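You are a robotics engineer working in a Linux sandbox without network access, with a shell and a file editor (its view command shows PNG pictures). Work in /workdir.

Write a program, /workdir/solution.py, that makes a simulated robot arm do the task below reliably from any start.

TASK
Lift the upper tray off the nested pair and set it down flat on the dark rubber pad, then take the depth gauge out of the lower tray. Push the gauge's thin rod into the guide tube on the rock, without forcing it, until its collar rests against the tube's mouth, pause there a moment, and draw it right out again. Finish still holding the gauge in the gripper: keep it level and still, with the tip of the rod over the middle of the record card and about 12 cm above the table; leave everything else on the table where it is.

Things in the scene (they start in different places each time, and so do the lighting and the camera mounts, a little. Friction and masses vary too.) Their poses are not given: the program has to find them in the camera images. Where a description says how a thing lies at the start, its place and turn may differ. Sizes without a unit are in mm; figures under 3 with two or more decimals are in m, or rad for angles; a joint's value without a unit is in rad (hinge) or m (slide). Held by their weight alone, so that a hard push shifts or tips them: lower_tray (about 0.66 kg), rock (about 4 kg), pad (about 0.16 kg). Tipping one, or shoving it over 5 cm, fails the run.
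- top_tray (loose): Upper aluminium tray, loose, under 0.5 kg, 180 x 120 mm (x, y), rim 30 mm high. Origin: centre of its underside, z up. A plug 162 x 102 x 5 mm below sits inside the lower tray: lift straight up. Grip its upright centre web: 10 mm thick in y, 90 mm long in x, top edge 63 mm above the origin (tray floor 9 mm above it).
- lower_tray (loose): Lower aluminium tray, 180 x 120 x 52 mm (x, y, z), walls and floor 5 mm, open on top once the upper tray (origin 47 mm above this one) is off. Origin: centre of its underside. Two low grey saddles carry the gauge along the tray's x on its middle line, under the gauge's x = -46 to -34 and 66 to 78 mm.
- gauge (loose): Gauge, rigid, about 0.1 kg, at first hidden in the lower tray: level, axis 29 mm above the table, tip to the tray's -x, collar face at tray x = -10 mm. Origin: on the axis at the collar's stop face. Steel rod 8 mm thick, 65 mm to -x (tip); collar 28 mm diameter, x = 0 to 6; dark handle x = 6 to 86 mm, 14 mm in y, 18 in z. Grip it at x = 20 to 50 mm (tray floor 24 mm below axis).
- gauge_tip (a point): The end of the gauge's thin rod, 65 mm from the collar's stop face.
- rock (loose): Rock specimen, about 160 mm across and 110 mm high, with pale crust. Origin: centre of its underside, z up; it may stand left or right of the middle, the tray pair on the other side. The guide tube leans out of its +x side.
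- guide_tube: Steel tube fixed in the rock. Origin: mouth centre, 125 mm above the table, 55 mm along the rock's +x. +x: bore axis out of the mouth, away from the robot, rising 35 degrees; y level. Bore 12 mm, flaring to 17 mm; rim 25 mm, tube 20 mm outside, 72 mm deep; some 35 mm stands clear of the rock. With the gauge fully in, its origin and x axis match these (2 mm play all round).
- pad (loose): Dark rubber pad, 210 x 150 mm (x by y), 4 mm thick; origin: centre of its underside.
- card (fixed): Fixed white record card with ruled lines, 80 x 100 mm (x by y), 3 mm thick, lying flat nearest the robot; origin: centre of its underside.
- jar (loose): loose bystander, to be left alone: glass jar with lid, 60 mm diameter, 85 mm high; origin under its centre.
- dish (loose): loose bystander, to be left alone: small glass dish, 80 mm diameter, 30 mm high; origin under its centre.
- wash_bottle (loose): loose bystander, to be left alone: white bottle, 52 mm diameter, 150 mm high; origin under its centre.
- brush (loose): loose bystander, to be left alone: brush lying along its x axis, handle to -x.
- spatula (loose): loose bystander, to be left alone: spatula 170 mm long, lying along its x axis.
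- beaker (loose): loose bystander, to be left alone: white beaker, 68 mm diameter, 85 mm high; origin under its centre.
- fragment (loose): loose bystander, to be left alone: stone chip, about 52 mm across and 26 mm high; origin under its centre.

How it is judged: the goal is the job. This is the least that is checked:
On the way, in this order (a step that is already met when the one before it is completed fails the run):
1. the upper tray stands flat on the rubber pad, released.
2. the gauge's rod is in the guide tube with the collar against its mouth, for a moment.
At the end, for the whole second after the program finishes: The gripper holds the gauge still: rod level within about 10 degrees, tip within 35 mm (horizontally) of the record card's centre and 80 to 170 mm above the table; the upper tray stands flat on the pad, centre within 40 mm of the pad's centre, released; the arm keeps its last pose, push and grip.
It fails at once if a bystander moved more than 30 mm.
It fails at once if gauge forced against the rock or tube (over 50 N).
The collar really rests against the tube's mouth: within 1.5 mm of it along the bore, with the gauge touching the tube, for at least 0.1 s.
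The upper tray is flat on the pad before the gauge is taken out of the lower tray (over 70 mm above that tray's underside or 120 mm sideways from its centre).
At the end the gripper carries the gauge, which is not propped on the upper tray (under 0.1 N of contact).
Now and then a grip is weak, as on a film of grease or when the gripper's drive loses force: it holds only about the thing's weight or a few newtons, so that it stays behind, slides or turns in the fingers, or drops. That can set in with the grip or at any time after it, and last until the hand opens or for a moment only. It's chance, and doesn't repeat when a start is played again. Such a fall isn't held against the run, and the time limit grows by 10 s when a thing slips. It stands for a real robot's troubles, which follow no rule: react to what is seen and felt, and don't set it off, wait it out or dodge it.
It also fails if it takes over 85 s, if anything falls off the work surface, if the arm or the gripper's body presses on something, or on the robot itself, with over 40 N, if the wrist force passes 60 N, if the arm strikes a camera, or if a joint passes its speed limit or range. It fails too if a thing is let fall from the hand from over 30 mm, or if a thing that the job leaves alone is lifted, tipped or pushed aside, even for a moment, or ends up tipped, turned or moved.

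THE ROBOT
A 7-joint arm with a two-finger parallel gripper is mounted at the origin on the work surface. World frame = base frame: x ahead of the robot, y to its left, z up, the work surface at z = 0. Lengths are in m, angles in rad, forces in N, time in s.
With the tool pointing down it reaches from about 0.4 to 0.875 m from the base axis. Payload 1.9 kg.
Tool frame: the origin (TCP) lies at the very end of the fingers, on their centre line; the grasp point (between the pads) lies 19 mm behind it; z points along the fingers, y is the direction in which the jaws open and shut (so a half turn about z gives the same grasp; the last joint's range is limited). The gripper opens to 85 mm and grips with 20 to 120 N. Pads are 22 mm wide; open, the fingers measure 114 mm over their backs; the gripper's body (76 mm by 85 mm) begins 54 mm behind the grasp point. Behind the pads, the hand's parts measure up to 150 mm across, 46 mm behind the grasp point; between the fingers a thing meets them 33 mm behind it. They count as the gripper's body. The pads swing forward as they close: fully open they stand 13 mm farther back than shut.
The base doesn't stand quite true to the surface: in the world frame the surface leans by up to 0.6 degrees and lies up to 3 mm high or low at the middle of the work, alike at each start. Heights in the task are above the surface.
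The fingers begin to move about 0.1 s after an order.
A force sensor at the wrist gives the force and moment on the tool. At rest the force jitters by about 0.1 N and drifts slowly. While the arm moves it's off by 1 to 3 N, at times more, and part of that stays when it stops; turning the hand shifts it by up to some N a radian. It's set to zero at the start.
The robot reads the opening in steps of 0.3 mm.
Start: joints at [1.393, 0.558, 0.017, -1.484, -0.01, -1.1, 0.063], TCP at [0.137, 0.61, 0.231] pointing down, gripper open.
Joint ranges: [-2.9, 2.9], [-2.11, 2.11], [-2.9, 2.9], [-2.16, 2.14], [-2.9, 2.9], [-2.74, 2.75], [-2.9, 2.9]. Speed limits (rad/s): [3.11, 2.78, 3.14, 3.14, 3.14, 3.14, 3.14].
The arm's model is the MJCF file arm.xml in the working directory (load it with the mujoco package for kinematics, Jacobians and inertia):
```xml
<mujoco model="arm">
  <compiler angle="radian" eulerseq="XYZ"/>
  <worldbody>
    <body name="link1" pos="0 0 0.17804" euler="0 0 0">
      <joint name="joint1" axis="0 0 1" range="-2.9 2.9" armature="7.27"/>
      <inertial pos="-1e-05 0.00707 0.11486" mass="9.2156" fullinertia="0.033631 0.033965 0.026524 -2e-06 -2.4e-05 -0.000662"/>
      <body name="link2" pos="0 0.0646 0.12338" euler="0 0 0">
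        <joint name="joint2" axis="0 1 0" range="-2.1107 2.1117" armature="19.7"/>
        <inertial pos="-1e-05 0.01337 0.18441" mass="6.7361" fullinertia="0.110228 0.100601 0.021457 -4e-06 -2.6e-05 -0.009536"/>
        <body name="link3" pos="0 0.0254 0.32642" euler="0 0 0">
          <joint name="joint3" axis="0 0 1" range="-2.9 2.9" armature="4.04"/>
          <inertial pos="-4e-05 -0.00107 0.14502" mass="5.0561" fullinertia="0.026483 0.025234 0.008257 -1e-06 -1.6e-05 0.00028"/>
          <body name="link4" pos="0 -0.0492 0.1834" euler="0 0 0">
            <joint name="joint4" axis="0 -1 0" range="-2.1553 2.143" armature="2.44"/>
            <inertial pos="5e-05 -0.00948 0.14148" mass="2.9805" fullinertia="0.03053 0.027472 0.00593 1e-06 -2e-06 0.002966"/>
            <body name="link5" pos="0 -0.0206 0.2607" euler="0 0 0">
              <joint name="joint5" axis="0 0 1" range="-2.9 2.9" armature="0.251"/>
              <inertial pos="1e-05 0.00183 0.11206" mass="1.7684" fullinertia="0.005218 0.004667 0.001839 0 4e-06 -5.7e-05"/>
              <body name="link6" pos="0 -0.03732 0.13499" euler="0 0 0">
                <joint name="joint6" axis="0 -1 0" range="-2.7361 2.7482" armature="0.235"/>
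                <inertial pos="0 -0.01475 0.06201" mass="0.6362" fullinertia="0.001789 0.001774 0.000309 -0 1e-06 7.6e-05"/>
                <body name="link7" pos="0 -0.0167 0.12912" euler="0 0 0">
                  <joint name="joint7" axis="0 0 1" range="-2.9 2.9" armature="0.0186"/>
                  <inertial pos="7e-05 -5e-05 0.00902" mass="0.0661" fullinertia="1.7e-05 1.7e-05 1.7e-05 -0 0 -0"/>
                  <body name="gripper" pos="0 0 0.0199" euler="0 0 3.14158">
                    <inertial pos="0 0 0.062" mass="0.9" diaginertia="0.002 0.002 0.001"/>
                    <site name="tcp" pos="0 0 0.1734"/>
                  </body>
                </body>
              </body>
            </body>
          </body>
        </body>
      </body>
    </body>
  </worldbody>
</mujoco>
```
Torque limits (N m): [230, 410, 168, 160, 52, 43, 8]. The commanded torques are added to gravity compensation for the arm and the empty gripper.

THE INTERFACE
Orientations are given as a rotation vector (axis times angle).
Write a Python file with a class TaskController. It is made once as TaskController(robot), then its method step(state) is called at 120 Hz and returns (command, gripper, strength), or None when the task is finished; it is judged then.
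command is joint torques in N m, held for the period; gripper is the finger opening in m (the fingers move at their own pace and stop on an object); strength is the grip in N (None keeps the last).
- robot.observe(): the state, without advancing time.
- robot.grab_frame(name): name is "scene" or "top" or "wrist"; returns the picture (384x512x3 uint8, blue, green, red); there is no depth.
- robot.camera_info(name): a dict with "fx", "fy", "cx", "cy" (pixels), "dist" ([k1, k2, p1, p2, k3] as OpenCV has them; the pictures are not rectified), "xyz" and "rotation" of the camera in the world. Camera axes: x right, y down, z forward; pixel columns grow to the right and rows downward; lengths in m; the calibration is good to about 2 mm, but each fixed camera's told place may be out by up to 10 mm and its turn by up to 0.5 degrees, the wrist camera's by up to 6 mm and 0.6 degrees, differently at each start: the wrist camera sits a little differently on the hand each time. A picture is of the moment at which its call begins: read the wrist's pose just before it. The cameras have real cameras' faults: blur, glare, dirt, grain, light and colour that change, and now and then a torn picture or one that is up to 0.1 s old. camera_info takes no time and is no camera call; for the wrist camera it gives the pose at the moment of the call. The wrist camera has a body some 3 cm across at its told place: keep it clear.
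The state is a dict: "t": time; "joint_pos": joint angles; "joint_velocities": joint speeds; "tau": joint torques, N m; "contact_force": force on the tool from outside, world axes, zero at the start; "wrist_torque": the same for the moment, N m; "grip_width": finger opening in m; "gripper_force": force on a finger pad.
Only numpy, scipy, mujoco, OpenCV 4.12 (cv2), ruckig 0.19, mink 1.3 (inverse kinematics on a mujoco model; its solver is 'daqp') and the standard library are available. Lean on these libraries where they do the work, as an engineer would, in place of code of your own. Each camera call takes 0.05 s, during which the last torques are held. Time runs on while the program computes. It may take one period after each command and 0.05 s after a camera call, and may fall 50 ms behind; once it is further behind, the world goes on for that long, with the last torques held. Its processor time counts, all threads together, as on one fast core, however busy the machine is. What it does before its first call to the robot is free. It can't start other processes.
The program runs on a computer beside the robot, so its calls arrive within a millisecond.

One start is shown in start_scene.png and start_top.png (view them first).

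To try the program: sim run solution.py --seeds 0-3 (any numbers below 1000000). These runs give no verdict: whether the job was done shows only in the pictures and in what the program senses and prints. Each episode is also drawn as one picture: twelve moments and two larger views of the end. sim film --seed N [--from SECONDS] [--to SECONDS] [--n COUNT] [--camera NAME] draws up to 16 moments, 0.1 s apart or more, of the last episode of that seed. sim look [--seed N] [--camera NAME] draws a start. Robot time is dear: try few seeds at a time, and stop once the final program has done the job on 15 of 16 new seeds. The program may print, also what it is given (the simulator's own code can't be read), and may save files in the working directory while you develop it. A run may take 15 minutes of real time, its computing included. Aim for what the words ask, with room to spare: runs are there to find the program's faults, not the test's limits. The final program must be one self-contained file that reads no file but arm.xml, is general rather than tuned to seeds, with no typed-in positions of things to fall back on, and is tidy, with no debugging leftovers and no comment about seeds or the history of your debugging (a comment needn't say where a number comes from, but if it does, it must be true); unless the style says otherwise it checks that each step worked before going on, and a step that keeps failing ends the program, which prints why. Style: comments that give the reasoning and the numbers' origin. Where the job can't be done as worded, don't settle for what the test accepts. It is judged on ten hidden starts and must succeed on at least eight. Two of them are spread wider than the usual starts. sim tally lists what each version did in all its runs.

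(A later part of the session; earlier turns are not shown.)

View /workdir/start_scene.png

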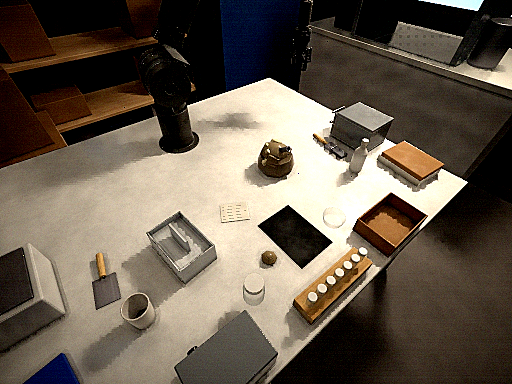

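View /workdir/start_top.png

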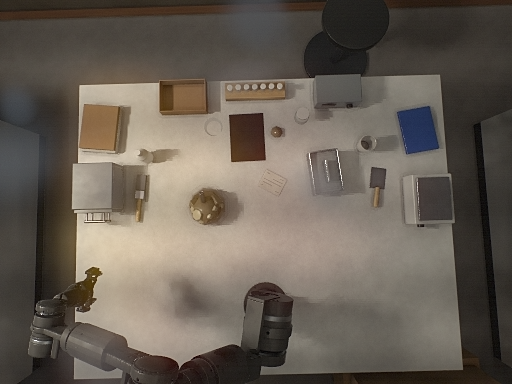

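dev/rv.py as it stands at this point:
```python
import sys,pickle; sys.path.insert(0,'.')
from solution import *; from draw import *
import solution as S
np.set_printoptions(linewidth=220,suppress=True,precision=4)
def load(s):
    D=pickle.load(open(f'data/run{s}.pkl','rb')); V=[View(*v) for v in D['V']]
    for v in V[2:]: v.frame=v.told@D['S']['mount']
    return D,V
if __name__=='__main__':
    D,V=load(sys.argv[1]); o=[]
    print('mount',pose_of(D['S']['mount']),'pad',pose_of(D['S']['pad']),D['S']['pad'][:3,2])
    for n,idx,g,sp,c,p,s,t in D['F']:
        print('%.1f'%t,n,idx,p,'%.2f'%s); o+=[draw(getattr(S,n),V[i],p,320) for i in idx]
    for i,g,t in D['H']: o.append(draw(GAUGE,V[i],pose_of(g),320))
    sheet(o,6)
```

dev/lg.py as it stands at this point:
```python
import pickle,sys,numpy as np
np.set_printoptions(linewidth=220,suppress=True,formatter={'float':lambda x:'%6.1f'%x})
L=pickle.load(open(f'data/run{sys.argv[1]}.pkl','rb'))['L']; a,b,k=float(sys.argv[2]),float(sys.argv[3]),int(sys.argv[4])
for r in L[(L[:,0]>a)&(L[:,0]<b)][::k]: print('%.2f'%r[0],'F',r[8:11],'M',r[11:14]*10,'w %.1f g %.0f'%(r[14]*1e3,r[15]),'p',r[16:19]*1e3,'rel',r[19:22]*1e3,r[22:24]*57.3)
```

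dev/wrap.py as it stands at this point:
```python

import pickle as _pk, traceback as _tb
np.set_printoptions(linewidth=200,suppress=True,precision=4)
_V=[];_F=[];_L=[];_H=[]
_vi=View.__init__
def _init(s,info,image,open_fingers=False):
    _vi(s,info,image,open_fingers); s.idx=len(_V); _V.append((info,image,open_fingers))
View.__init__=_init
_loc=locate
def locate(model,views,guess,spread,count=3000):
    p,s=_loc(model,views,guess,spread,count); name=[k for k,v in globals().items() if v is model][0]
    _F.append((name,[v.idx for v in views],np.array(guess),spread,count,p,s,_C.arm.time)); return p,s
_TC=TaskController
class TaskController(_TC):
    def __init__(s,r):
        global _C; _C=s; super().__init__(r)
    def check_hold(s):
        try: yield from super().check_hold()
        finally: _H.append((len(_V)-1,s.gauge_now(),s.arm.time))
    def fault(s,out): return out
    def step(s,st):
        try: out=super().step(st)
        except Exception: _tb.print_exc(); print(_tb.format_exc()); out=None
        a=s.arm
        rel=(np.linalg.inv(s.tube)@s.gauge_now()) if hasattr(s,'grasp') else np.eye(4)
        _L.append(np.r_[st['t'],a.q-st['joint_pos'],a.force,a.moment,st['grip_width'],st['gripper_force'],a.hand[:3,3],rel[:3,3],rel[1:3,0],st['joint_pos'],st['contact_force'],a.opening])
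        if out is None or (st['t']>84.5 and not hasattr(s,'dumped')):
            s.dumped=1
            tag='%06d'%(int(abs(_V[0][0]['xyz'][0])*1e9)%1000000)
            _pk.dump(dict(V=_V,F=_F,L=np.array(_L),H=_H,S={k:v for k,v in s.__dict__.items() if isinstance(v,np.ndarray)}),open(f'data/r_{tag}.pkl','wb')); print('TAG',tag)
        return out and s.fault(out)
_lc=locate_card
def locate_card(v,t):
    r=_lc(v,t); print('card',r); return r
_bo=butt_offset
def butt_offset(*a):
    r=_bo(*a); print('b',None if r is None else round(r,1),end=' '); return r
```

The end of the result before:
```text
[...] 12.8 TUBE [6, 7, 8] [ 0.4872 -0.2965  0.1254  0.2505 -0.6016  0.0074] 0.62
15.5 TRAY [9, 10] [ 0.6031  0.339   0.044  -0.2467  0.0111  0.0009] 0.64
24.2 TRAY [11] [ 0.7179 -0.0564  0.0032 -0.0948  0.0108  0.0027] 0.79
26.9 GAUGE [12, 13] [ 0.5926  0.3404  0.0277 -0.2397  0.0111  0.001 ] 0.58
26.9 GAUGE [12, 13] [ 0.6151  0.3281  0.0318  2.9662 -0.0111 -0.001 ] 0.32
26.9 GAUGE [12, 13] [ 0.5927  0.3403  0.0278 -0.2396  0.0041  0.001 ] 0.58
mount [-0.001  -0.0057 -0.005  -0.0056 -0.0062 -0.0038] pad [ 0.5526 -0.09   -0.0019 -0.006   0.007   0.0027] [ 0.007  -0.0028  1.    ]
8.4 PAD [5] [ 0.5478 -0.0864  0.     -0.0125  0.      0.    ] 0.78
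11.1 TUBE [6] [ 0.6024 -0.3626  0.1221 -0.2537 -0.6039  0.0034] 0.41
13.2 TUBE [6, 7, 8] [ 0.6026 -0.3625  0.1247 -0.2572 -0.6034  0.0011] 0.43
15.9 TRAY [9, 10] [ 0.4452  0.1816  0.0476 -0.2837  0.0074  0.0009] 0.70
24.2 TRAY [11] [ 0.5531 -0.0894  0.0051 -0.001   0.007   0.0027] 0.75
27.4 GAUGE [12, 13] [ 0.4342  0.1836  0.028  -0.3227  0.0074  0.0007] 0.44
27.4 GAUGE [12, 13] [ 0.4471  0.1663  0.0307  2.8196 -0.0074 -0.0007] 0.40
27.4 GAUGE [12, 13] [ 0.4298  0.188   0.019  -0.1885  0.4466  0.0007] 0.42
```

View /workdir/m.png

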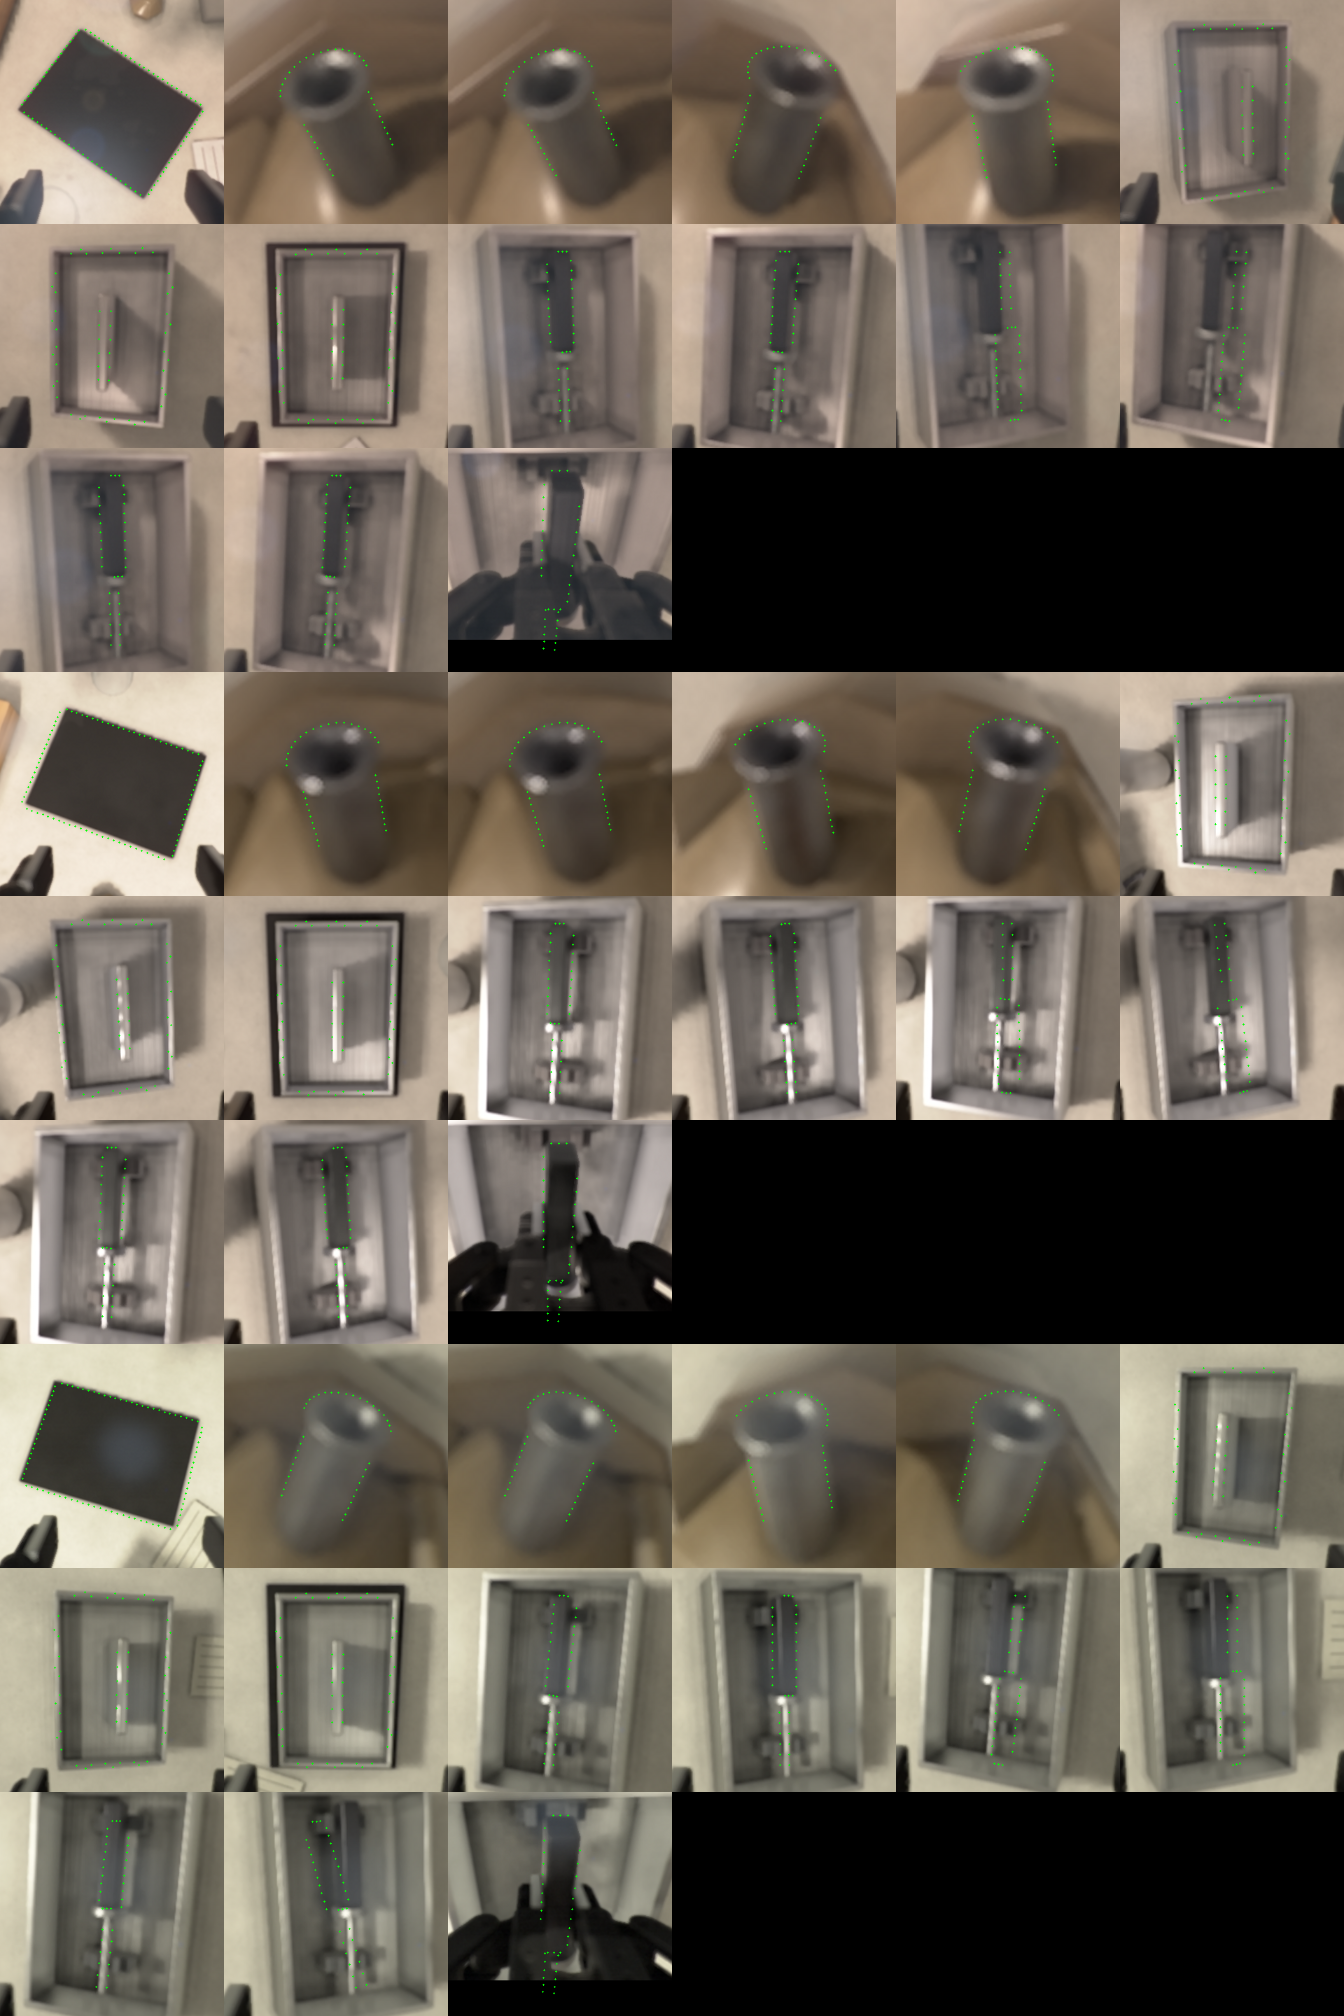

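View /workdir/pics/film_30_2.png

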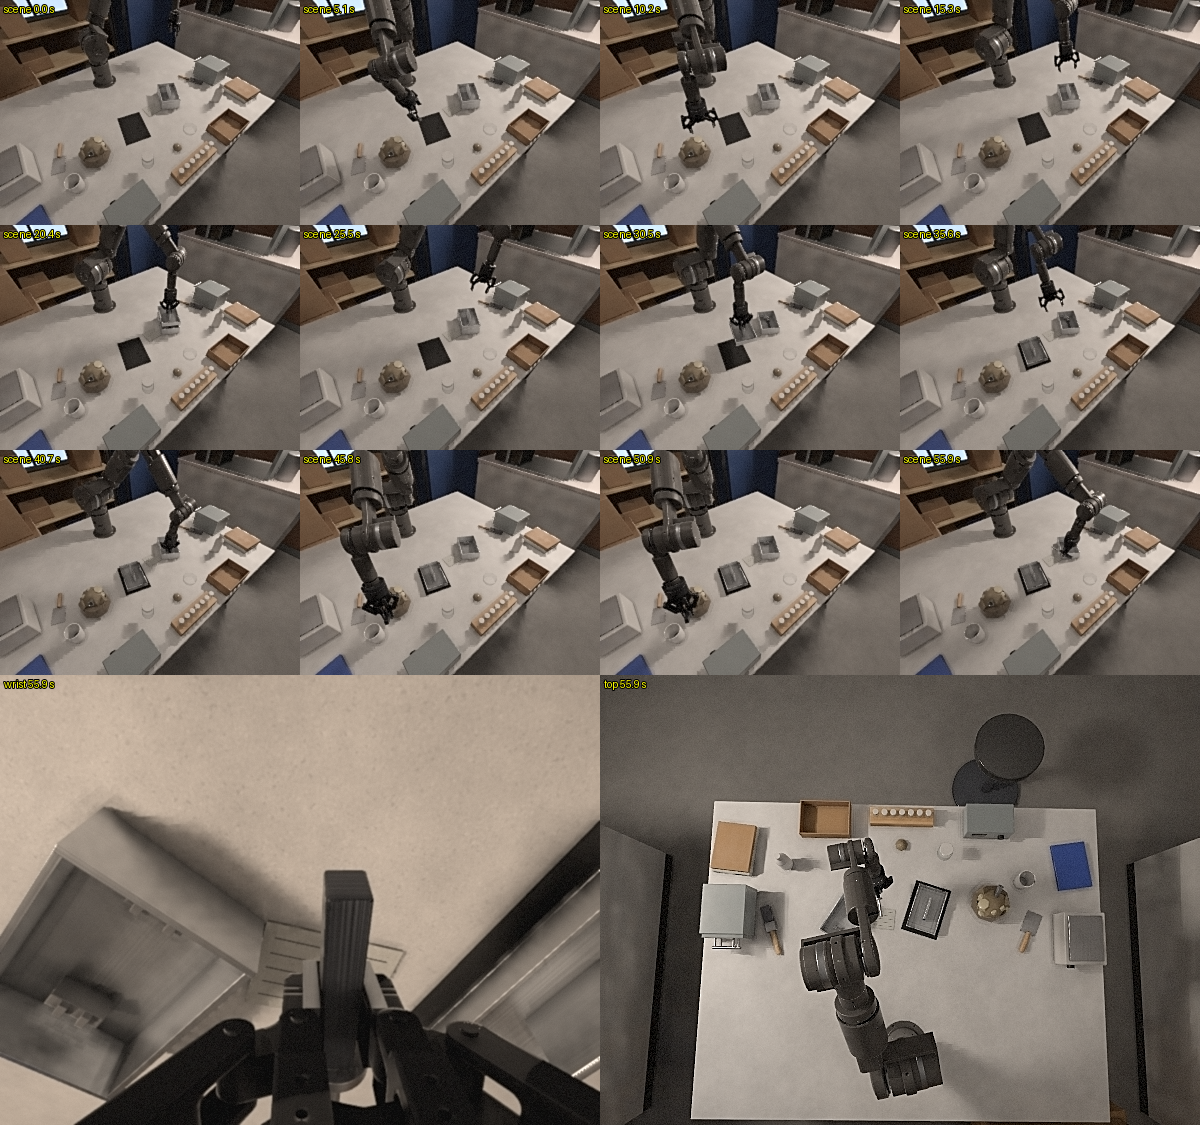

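```bash
cd /workdir; sed -i 's/def check_hold(s):/def check_hold(s,**k):/; s/super().check_hold()/super().check_hold(**k)/; s/_tb.print_exc(); //' dev/wrap.py
cat > dev/t3.py <<'E'
from rv import *
def cal(views,pad,fs,ps):
    start=np.r_[np.zeros(6),pad,0,0,0,0]; sigma=np.r_[[.004]*3,[.007]*3,.03,.03,.004,.1,.007,.007,1,fs,ps,ps]; u=start
    f0,c0=views[0].focal.copy(),views[0].centre.copy()
    def mis(v):
        m,t=frame(*v[:6]),frame(*v[6:12])
        for w in views: w.focal=f0*(1+v[13]); w.centre=c0+v[14:16]
        return np.concatenate([((w.project(p@t[:3,:3].T+t[:3,3],w.told@m)-f)*n).sum(1)-v[12] for w,p,f,n in E])
    for reach in (18,8,6):
        E=[]
        for w in views:
            w.frame=w.told@frame(*u[:6]); p,px,n,s=edge_profiles(PAD,w,frame(*u[6:12]),reach); f=px+peak_offsets(s)[:,None]*n; c=s.max(1)>.03; E.append((w,p[c],f[c],n[c]))
        r=least_squares(lambda v:np.r_[mis(v),(v-start)/sigma*.5],u,x_scale=sigma,loss='soft_l1',f_scale=reach/12); u=r.x
    e=np.median(abs(mis(u)))
    for w in views: w.focal=f0;w.centre=c0
    return u,e,np.sqrt(np.diag(np.linalg.inv(r.jac.T@r.jac)))
class Lower(Model):
    def __init__(s):
        super().__init__()
        s.rectangle("abcd",(0.180,0.120),.052,(5,7),False); s.rectangle("abcd",(0.17,0.11),.052,(6,8),True)
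LOW=Lower()
np.set_printoptions(precision=1)
for s in (901,2,9,10,11):
    D,V=load(s); pad=pose_of(D['S']['pad']); pad[[2,4,5]]=0; print('--',s)
    L=D['L']; k=np.where((np.linalg.norm(L[:,16:18]-pad[:2],axis=1)<.01)&(L[:,18]<.05))[0]
    if len(k): print('touch',(L[k,18].min()-.037)*1e3)
    for fs,ps in ((1e-6,1e-4),(.01,1e-4),(.01,3)):
        u,e,sd=cal(V[2:6],pad,fs,ps); print(u[:6]*1e3,u[6:12]*1e3,u[12:]*[10,1e3,1,1],round(e,3))
    for n,idx,g,sp,c,p,sc,t in D['F']:
        if n=='GAUGE':
            q,sq=locate(LOW,[V[i] for i in idx],pose_of(D['S']['lower_tray']),[.02,.02,.006,.1,0,0]); G=frame(*q)@frame(*GAUGE_IN_TRAY)
            print('upper',g[:4]*1e3,'low',pose_of(G)[:4]*1e3,sq,'gauge rel',pose_of(np.linalg.inv(G)@frame(*p))[:4]*1e3); break
    for i,g,t in D['H'][-1:]:
        sl=edge_profiles(GAUGE,V[i],g,14)[3]; print('inhand L/R px',[peak_offsets(sl[k].mean(0)[None]) for k in (GAUGE.left[:3],GAUGE.right[-3:])])
print(sd*1e3)
E
python dev/t3.py; python dev/lg.py 11 29 31.2 8
```

```text
-- 901
[ 4.2 -0.2  1.4  5.6  1.5  7.7] [711.5  23.5  -3.8 -97.   -2.1   4. ] [ 4.3  0.   0.  -0. ] 0.174
[ 4.1  2.  -3.9  5.   1.7 13.7] [711.4  23.6  -4.3 -96.7  -4.3   1.4] [ 5.5 19.9  0.   0. ] 0.112
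[ 4.3  2.1 -4.1  5.3  2.4 12.3] [711.4  23.6  -4.2 -96.9  -4.6   1.5] [ 5.8 20.6  0.4  0.6] 0.117
-- 2
touch -6.491321092627393
[-0.2 -5.5 -3.4 -7.2 -3.5 -5. ] [ 529.6  -85.6   -2.  -291.7    9.1   -2.1] [-1.4 -0.   0.  -0. ] 0.273
[  2.6  -6.3   4.2  -4.9 -11.9  -7.4] [ 529.6  -85.8   -1.4 -294.8   11.9    4.7] [ -7.6 -31.2   0.   -0. ] 0.185
[ 3.1 -5.9  3.6 -0.4 -3.3 -4.6] [ 529.5  -85.8   -1.7 -299.     9.9    4.4] [-10.1 -29.9   3.8  -0.5] 0.165
upper [ 480.1  244.2   27.5 -560.6] low [ 479.6  244.7   28.6 -554.1] 0.5691302 gauge rel [-0.6 -1.3  1.1 -1. ]
inhand L/R px [array([-1.7]), array([-0.4])]
-- 9
touch -10.059057273772341
[  0.2  -4.4  -0.8   2.9  -8.  -15.6] [ 694.6   35.6   -3.8 -347.4   11.6   -0.2] [-5.3 -0.  -0.  -0. ] 0.174
[  0.2  -5.1   1.1   3.1  -8.  -17.6] [ 694.6   35.5   -3.6 -347.6   12.9    0. ] [-5.6 -6.7  0.  -0. ] 0.173
[ -0.   -5.9   2.1   3.8  -6.1 -13.3] [ 694.7   35.5   -3.7 -348.    14.5   -0.8] [ -7.1 -10.5   0.5  -2.5] 0.181
upper [ 522.2 -219.9   26.1  360.5] low [ 524.4 -218.2   29.5  358.1] 0.5269394 gauge rel [-0.5 -0.1 -1.7 -5.7]
inhand L/R px [array([-5.3]), array([4.1])]
-- 10
touch -8.546546829432199
[ 4.2 -5.5 -5.6  7.1  2.1 -8.2] [717.3 -57.1  -3.8 -91.3  11.6   4. ] [-2. -0. -0. -0.] 0.196
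[  4.6  -7.1  -1.1   6.9   1.2 -12.9] [717.4 -57.1  -3.4 -91.1  14.    4.9] [ -2.5 -15.5  -0.   -0. ] 0.154
[ 4.4 -8.2  0.3  4.9 -0.7 -5.2] [717.5 -57.2  -3.6 -89.3  17.    4.4] [ -4.1 -20.   -1.   -4. ] 0.131
upper [ 593.2  341.5   28.  -246.7] low [ 592.4  341.7   27.3 -229.9] 0.5495992 gauge rel [ 0.4 -1.2  0.4 -9.8]
inhand L/R px [array([-3.1]), array([0.6])]
-- 11
touch -5.19090123298676
[-1.2 -6.2 -5.1 -8.4 -5.6 -5.4] [552.6 -90.   -1.9  -3.2   8.6   3.6] [-0.1 -0.   0.  -0. ] 0.26
[  0.7  -7.2   0.1  -7.9 -11.3  -8.6] [552.7 -90.2  -1.5  -4.4   9.7   7.3] [ -4.5 -22.    0.   -0. ] 0.173
[  1.3  -7.8   1.1 -10.   -7.9   3.3] [552.8 -90.1  -1.8  -2.9  10.7   7.1] [ -7.4 -25.2   1.9  -4.9] 0.137
upper [ 435.4  184.4   28.7 -283.7] low [ 435.3  184.6   29.9 -281.9] 0.60499716 gauge rel [ -0.7  -1.3  -1.9 -40.9]
inhand L/R px [array([-4.2]), array([-0.8])]
[   1.1    1.4    2.     7.7    5.4    6.1    0.2    0.2    0.4    7.8    4.3    5.2  318.     7.9 2460.8 2049.5]
29.01 F [   0.8    0.2    3.5] M [  -0.4   -1.9   -0.0] w 40.1 g 0 p [ 471.0  171.4   40.9] rel [-279.9  485.0  110.2] [  -3.8  -32.8]
29.07 F [   0.3    0.1    4.3] M [  -0.4   -1.7   -0.0] w 40.1 g 0 p [ 471.1  171.4   40.9] rel [-279.9  485.0  110.2] [  -3.8  -32.8]
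29.14 F [   0.3    0.2    4.2] M [  -0.3   -1.7   -0.1] w 40.1 g 0 p [ 471.0  171.4   40.8] rel [-280.0  485.0  110.2] [  -3.8  -32.8]
29.21 F [   0.3    0.0    4.4] M [  -0.4   -1.6   -0.0] w 40.1 g 0 p [ 471.0  171.4   40.8] rel [-280.0  485.0  110.2] [  -3.8  -32.8]
29.27 F [   0.0    0.1    0.1] M [   0.1    0.1   -0.1] w 40.1 g 0 p [ 471.0  171.4   40.8] rel [-279.9  485.0  110.2] [  -3.8  -32.8]
29.34 F [   0.7    0.4    0.3] M [   0.0   -0.1   -0.0] w 40.1 g 0 p [ 470.8  171.0   38.8] rel [-281.2  484.6  108.5] [  -3.8  -32.7]
29.41 F [   0.5    0.2   -0.5] M [  -0.0   -0.0   -0.0] w 40.1 g 0 p [ 469.6  171.7   34.8] rel [-284.6  485.1  106.1] [  -3.9  -32.7]
29.48 F [   0.8    0.4   -0.2] M [   0.0   -0.0   -0.0] w 40.1 g 0 p [ 468.5  172.5   31.4] rel [-287.5  485.6  104.0] [  -4.1  -32.8]
29.54 F [   0.4   -0.0    0.3] M [  -0.0   -0.0    0.0] w 40.1 g 0 p [ 467.6  172.7   28.2] rel [-290.1  485.4  101.9] [  -3.8  -32.8]
29.61 F [   0.4   -0.1   -0.3] M [  -0.0    0.1    0.1] w 40.1 g 0 p [ 466.6  172.8   25.1] rel [-292.7  485.2   99.9] [  -3.8  -32.8]
29.68 F [   0.2    0.5   -0.5] M [   0.0    0.0   -0.0] w 40.1 g 0 p [ 465.8  173.0   21.9] rel [-295.2  485.2   97.8] [  -3.8  -32.8]
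29.74 F [   0.2    0.3   -0.3] M [   0.0    0.0    0.1] w 40.1 g 0 p [ 464.9  173.3   18.7] rel [-297.8  485.3   95.7] [  -3.9  -32.8]
29.81 F [   0.6    0.8    0.3] M [   0.0   -0.0    0.1] w 40.1 g 0 p [ 464.0  173.7   15.6] rel [-300.3  485.5   93.6] [  -4.0  -32.8]
29.88 F [   0.5    0.6    0.4] M [   0.0    0.0    0.0] w 40.1 g 0 p [ 463.4  173.9   13.3] rel [-302.2  485.5   92.1] [  -3.9  -32.8]
29.94 F [   0.2    0.2   -0.0] M [  -0.0   -0.0    0.1] w 40.1 g 0 p [ 463.1  173.9   12.4] rel [-302.9  485.4   91.5] [  -3.7  -32.8]
30.01 F [   0.1    0.3    0.2] M [  -0.1   -0.0    0.0] w 40.1 g 0 p [ 463.1  174.0   12.0] rel [-303.1  485.4   91.2] [  -3.8  -32.8]
30.07 F [   0.0    0.2    0.1] M [   0.0   -0.0    0.0] w 40.1 g 0 p [ 463.1  173.9   11.9] rel [-303.2  485.4   91.1] [  -3.8  -32.8]
30.14 F [  -0.0    0.2    0.0] M [   0.0   -0.0   -0.0] w 40.1 g 0 p [ 463.1  173.9   12.0] rel [-303.2  485.4   91.1] [  -3.8  -32.8]
30.21 F [  -0.1    0.2   -0.1] M [   0.0   -0.1    0.0] w 31.7 g 0 p [ 463.1  173.9   11.9] rel [-303.2  485.4   91.1] [  -3.8  -32.8]
30.27 F [  -0.1    0.2   -0.1] M [   0.0   -0.0    0.1] w 21.6 g 0 p [ 463.1  173.9   11.9] rel [-303.2  485.4   91.1] [  -3.8  -32.8]
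30.34 F [  -0.1    0.9    4.6] M [   1.9    2.3    0.0] w 12.9 g 71 p [ 463.1  174.0   12.0] rel [-303.1  485.4   91.2] [  -3.8  -32.8]
30.41 F [  -0.0    1.2    4.4] M [   2.5    2.2   -0.1] w 12.9 g 69 p [ 463.2  174.0   12.1] rel [-303.1  485.5   91.2] [  -3.8  -32.8]
30.48 F [  -0.1    0.3   -0.3] M [   0.2   -0.1   -0.1] w 12.9 g 69 p [ 463.2  174.0   12.1] rel [-303.1  485.5   91.3] [  -3.7  -32.8]
30.54 F [   0.1    0.3   -0.6] M [   0.0   -0.3    0.0] w 12.9 g 69 p [ 463.2  174.0   12.1] rel [-303.0  485.5   91.2] [  -3.8  -32.8]
30.61 F [   0.1    0.3   -0.7] M [  -0.0   -0.3    0.0] w 12.9 g 69 p [ 463.2  174.0   12.2] rel [-303.4  485.5   91.1] [  -3.8  -32.8]
30.68 F [  -0.2    0.1   -1.1] M [  -0.1   -0.6   -0.0] w 12.9 g 69 p [ 463.6  174.2   13.2] rel [-302.6  485.7   91.7] [  -3.7  -32.7]
30.74 F [   0.3   -0.3   -1.5] M [  -0.2   -0.5    0.0] w 12.9 g 69 p [ 463.3  174.3   17.1] rel [-300.6  485.8   95.1] [  -3.7  -32.8]
30.81 F [  -0.8   -0.2   -2.2] M [  -0.3   -0.5    0.1] w 12.9 g 69 p [ 462.8  174.6   23.1] rel [-297.7  485.9  100.4] [  -3.6  -32.8]
30.88 F [  -0.5   -0.1   -0.1] M [  -0.2   -0.2    0.1] w 12.9 g 69 p [ 462.1  175.1   29.8] rel [-294.4  486.2  106.4] [  -3.8  -32.9]
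30.94 F [   0.4    0.1   -1.0] M [   0.1   -0.2   -0.0] w 12.9 g 69 p [ 462.1  175.5   35.7] rel [-291.1  486.9  111.3] [  -4.1  -32.9]
31.01 F [   0.3   -0.4   -0.4] M [  -0.1   -0.2   -0.0] w 12.9 g 69 p [ 462.5  174.8   39.2] rel [-288.7  486.3  113.9] [  -4.0  -32.9]
31.07 F [   0.0   -0.0   -0.6] M [  -0.1   -0.2    0.1] w 12.9 g 69 p [ 462.6  174.3   40.0] rel [-288.1  485.8  114.4] [  -3.9  -32.9]
31.14 F [   0.1    0.3   -0.9] M [  -0.1   -0.4   -0.0] w 12.9 g 69 p [ 462.7  174.1   40.0] rel [-288.0  485.5  114.3] [  -3.9  -32.8]
```

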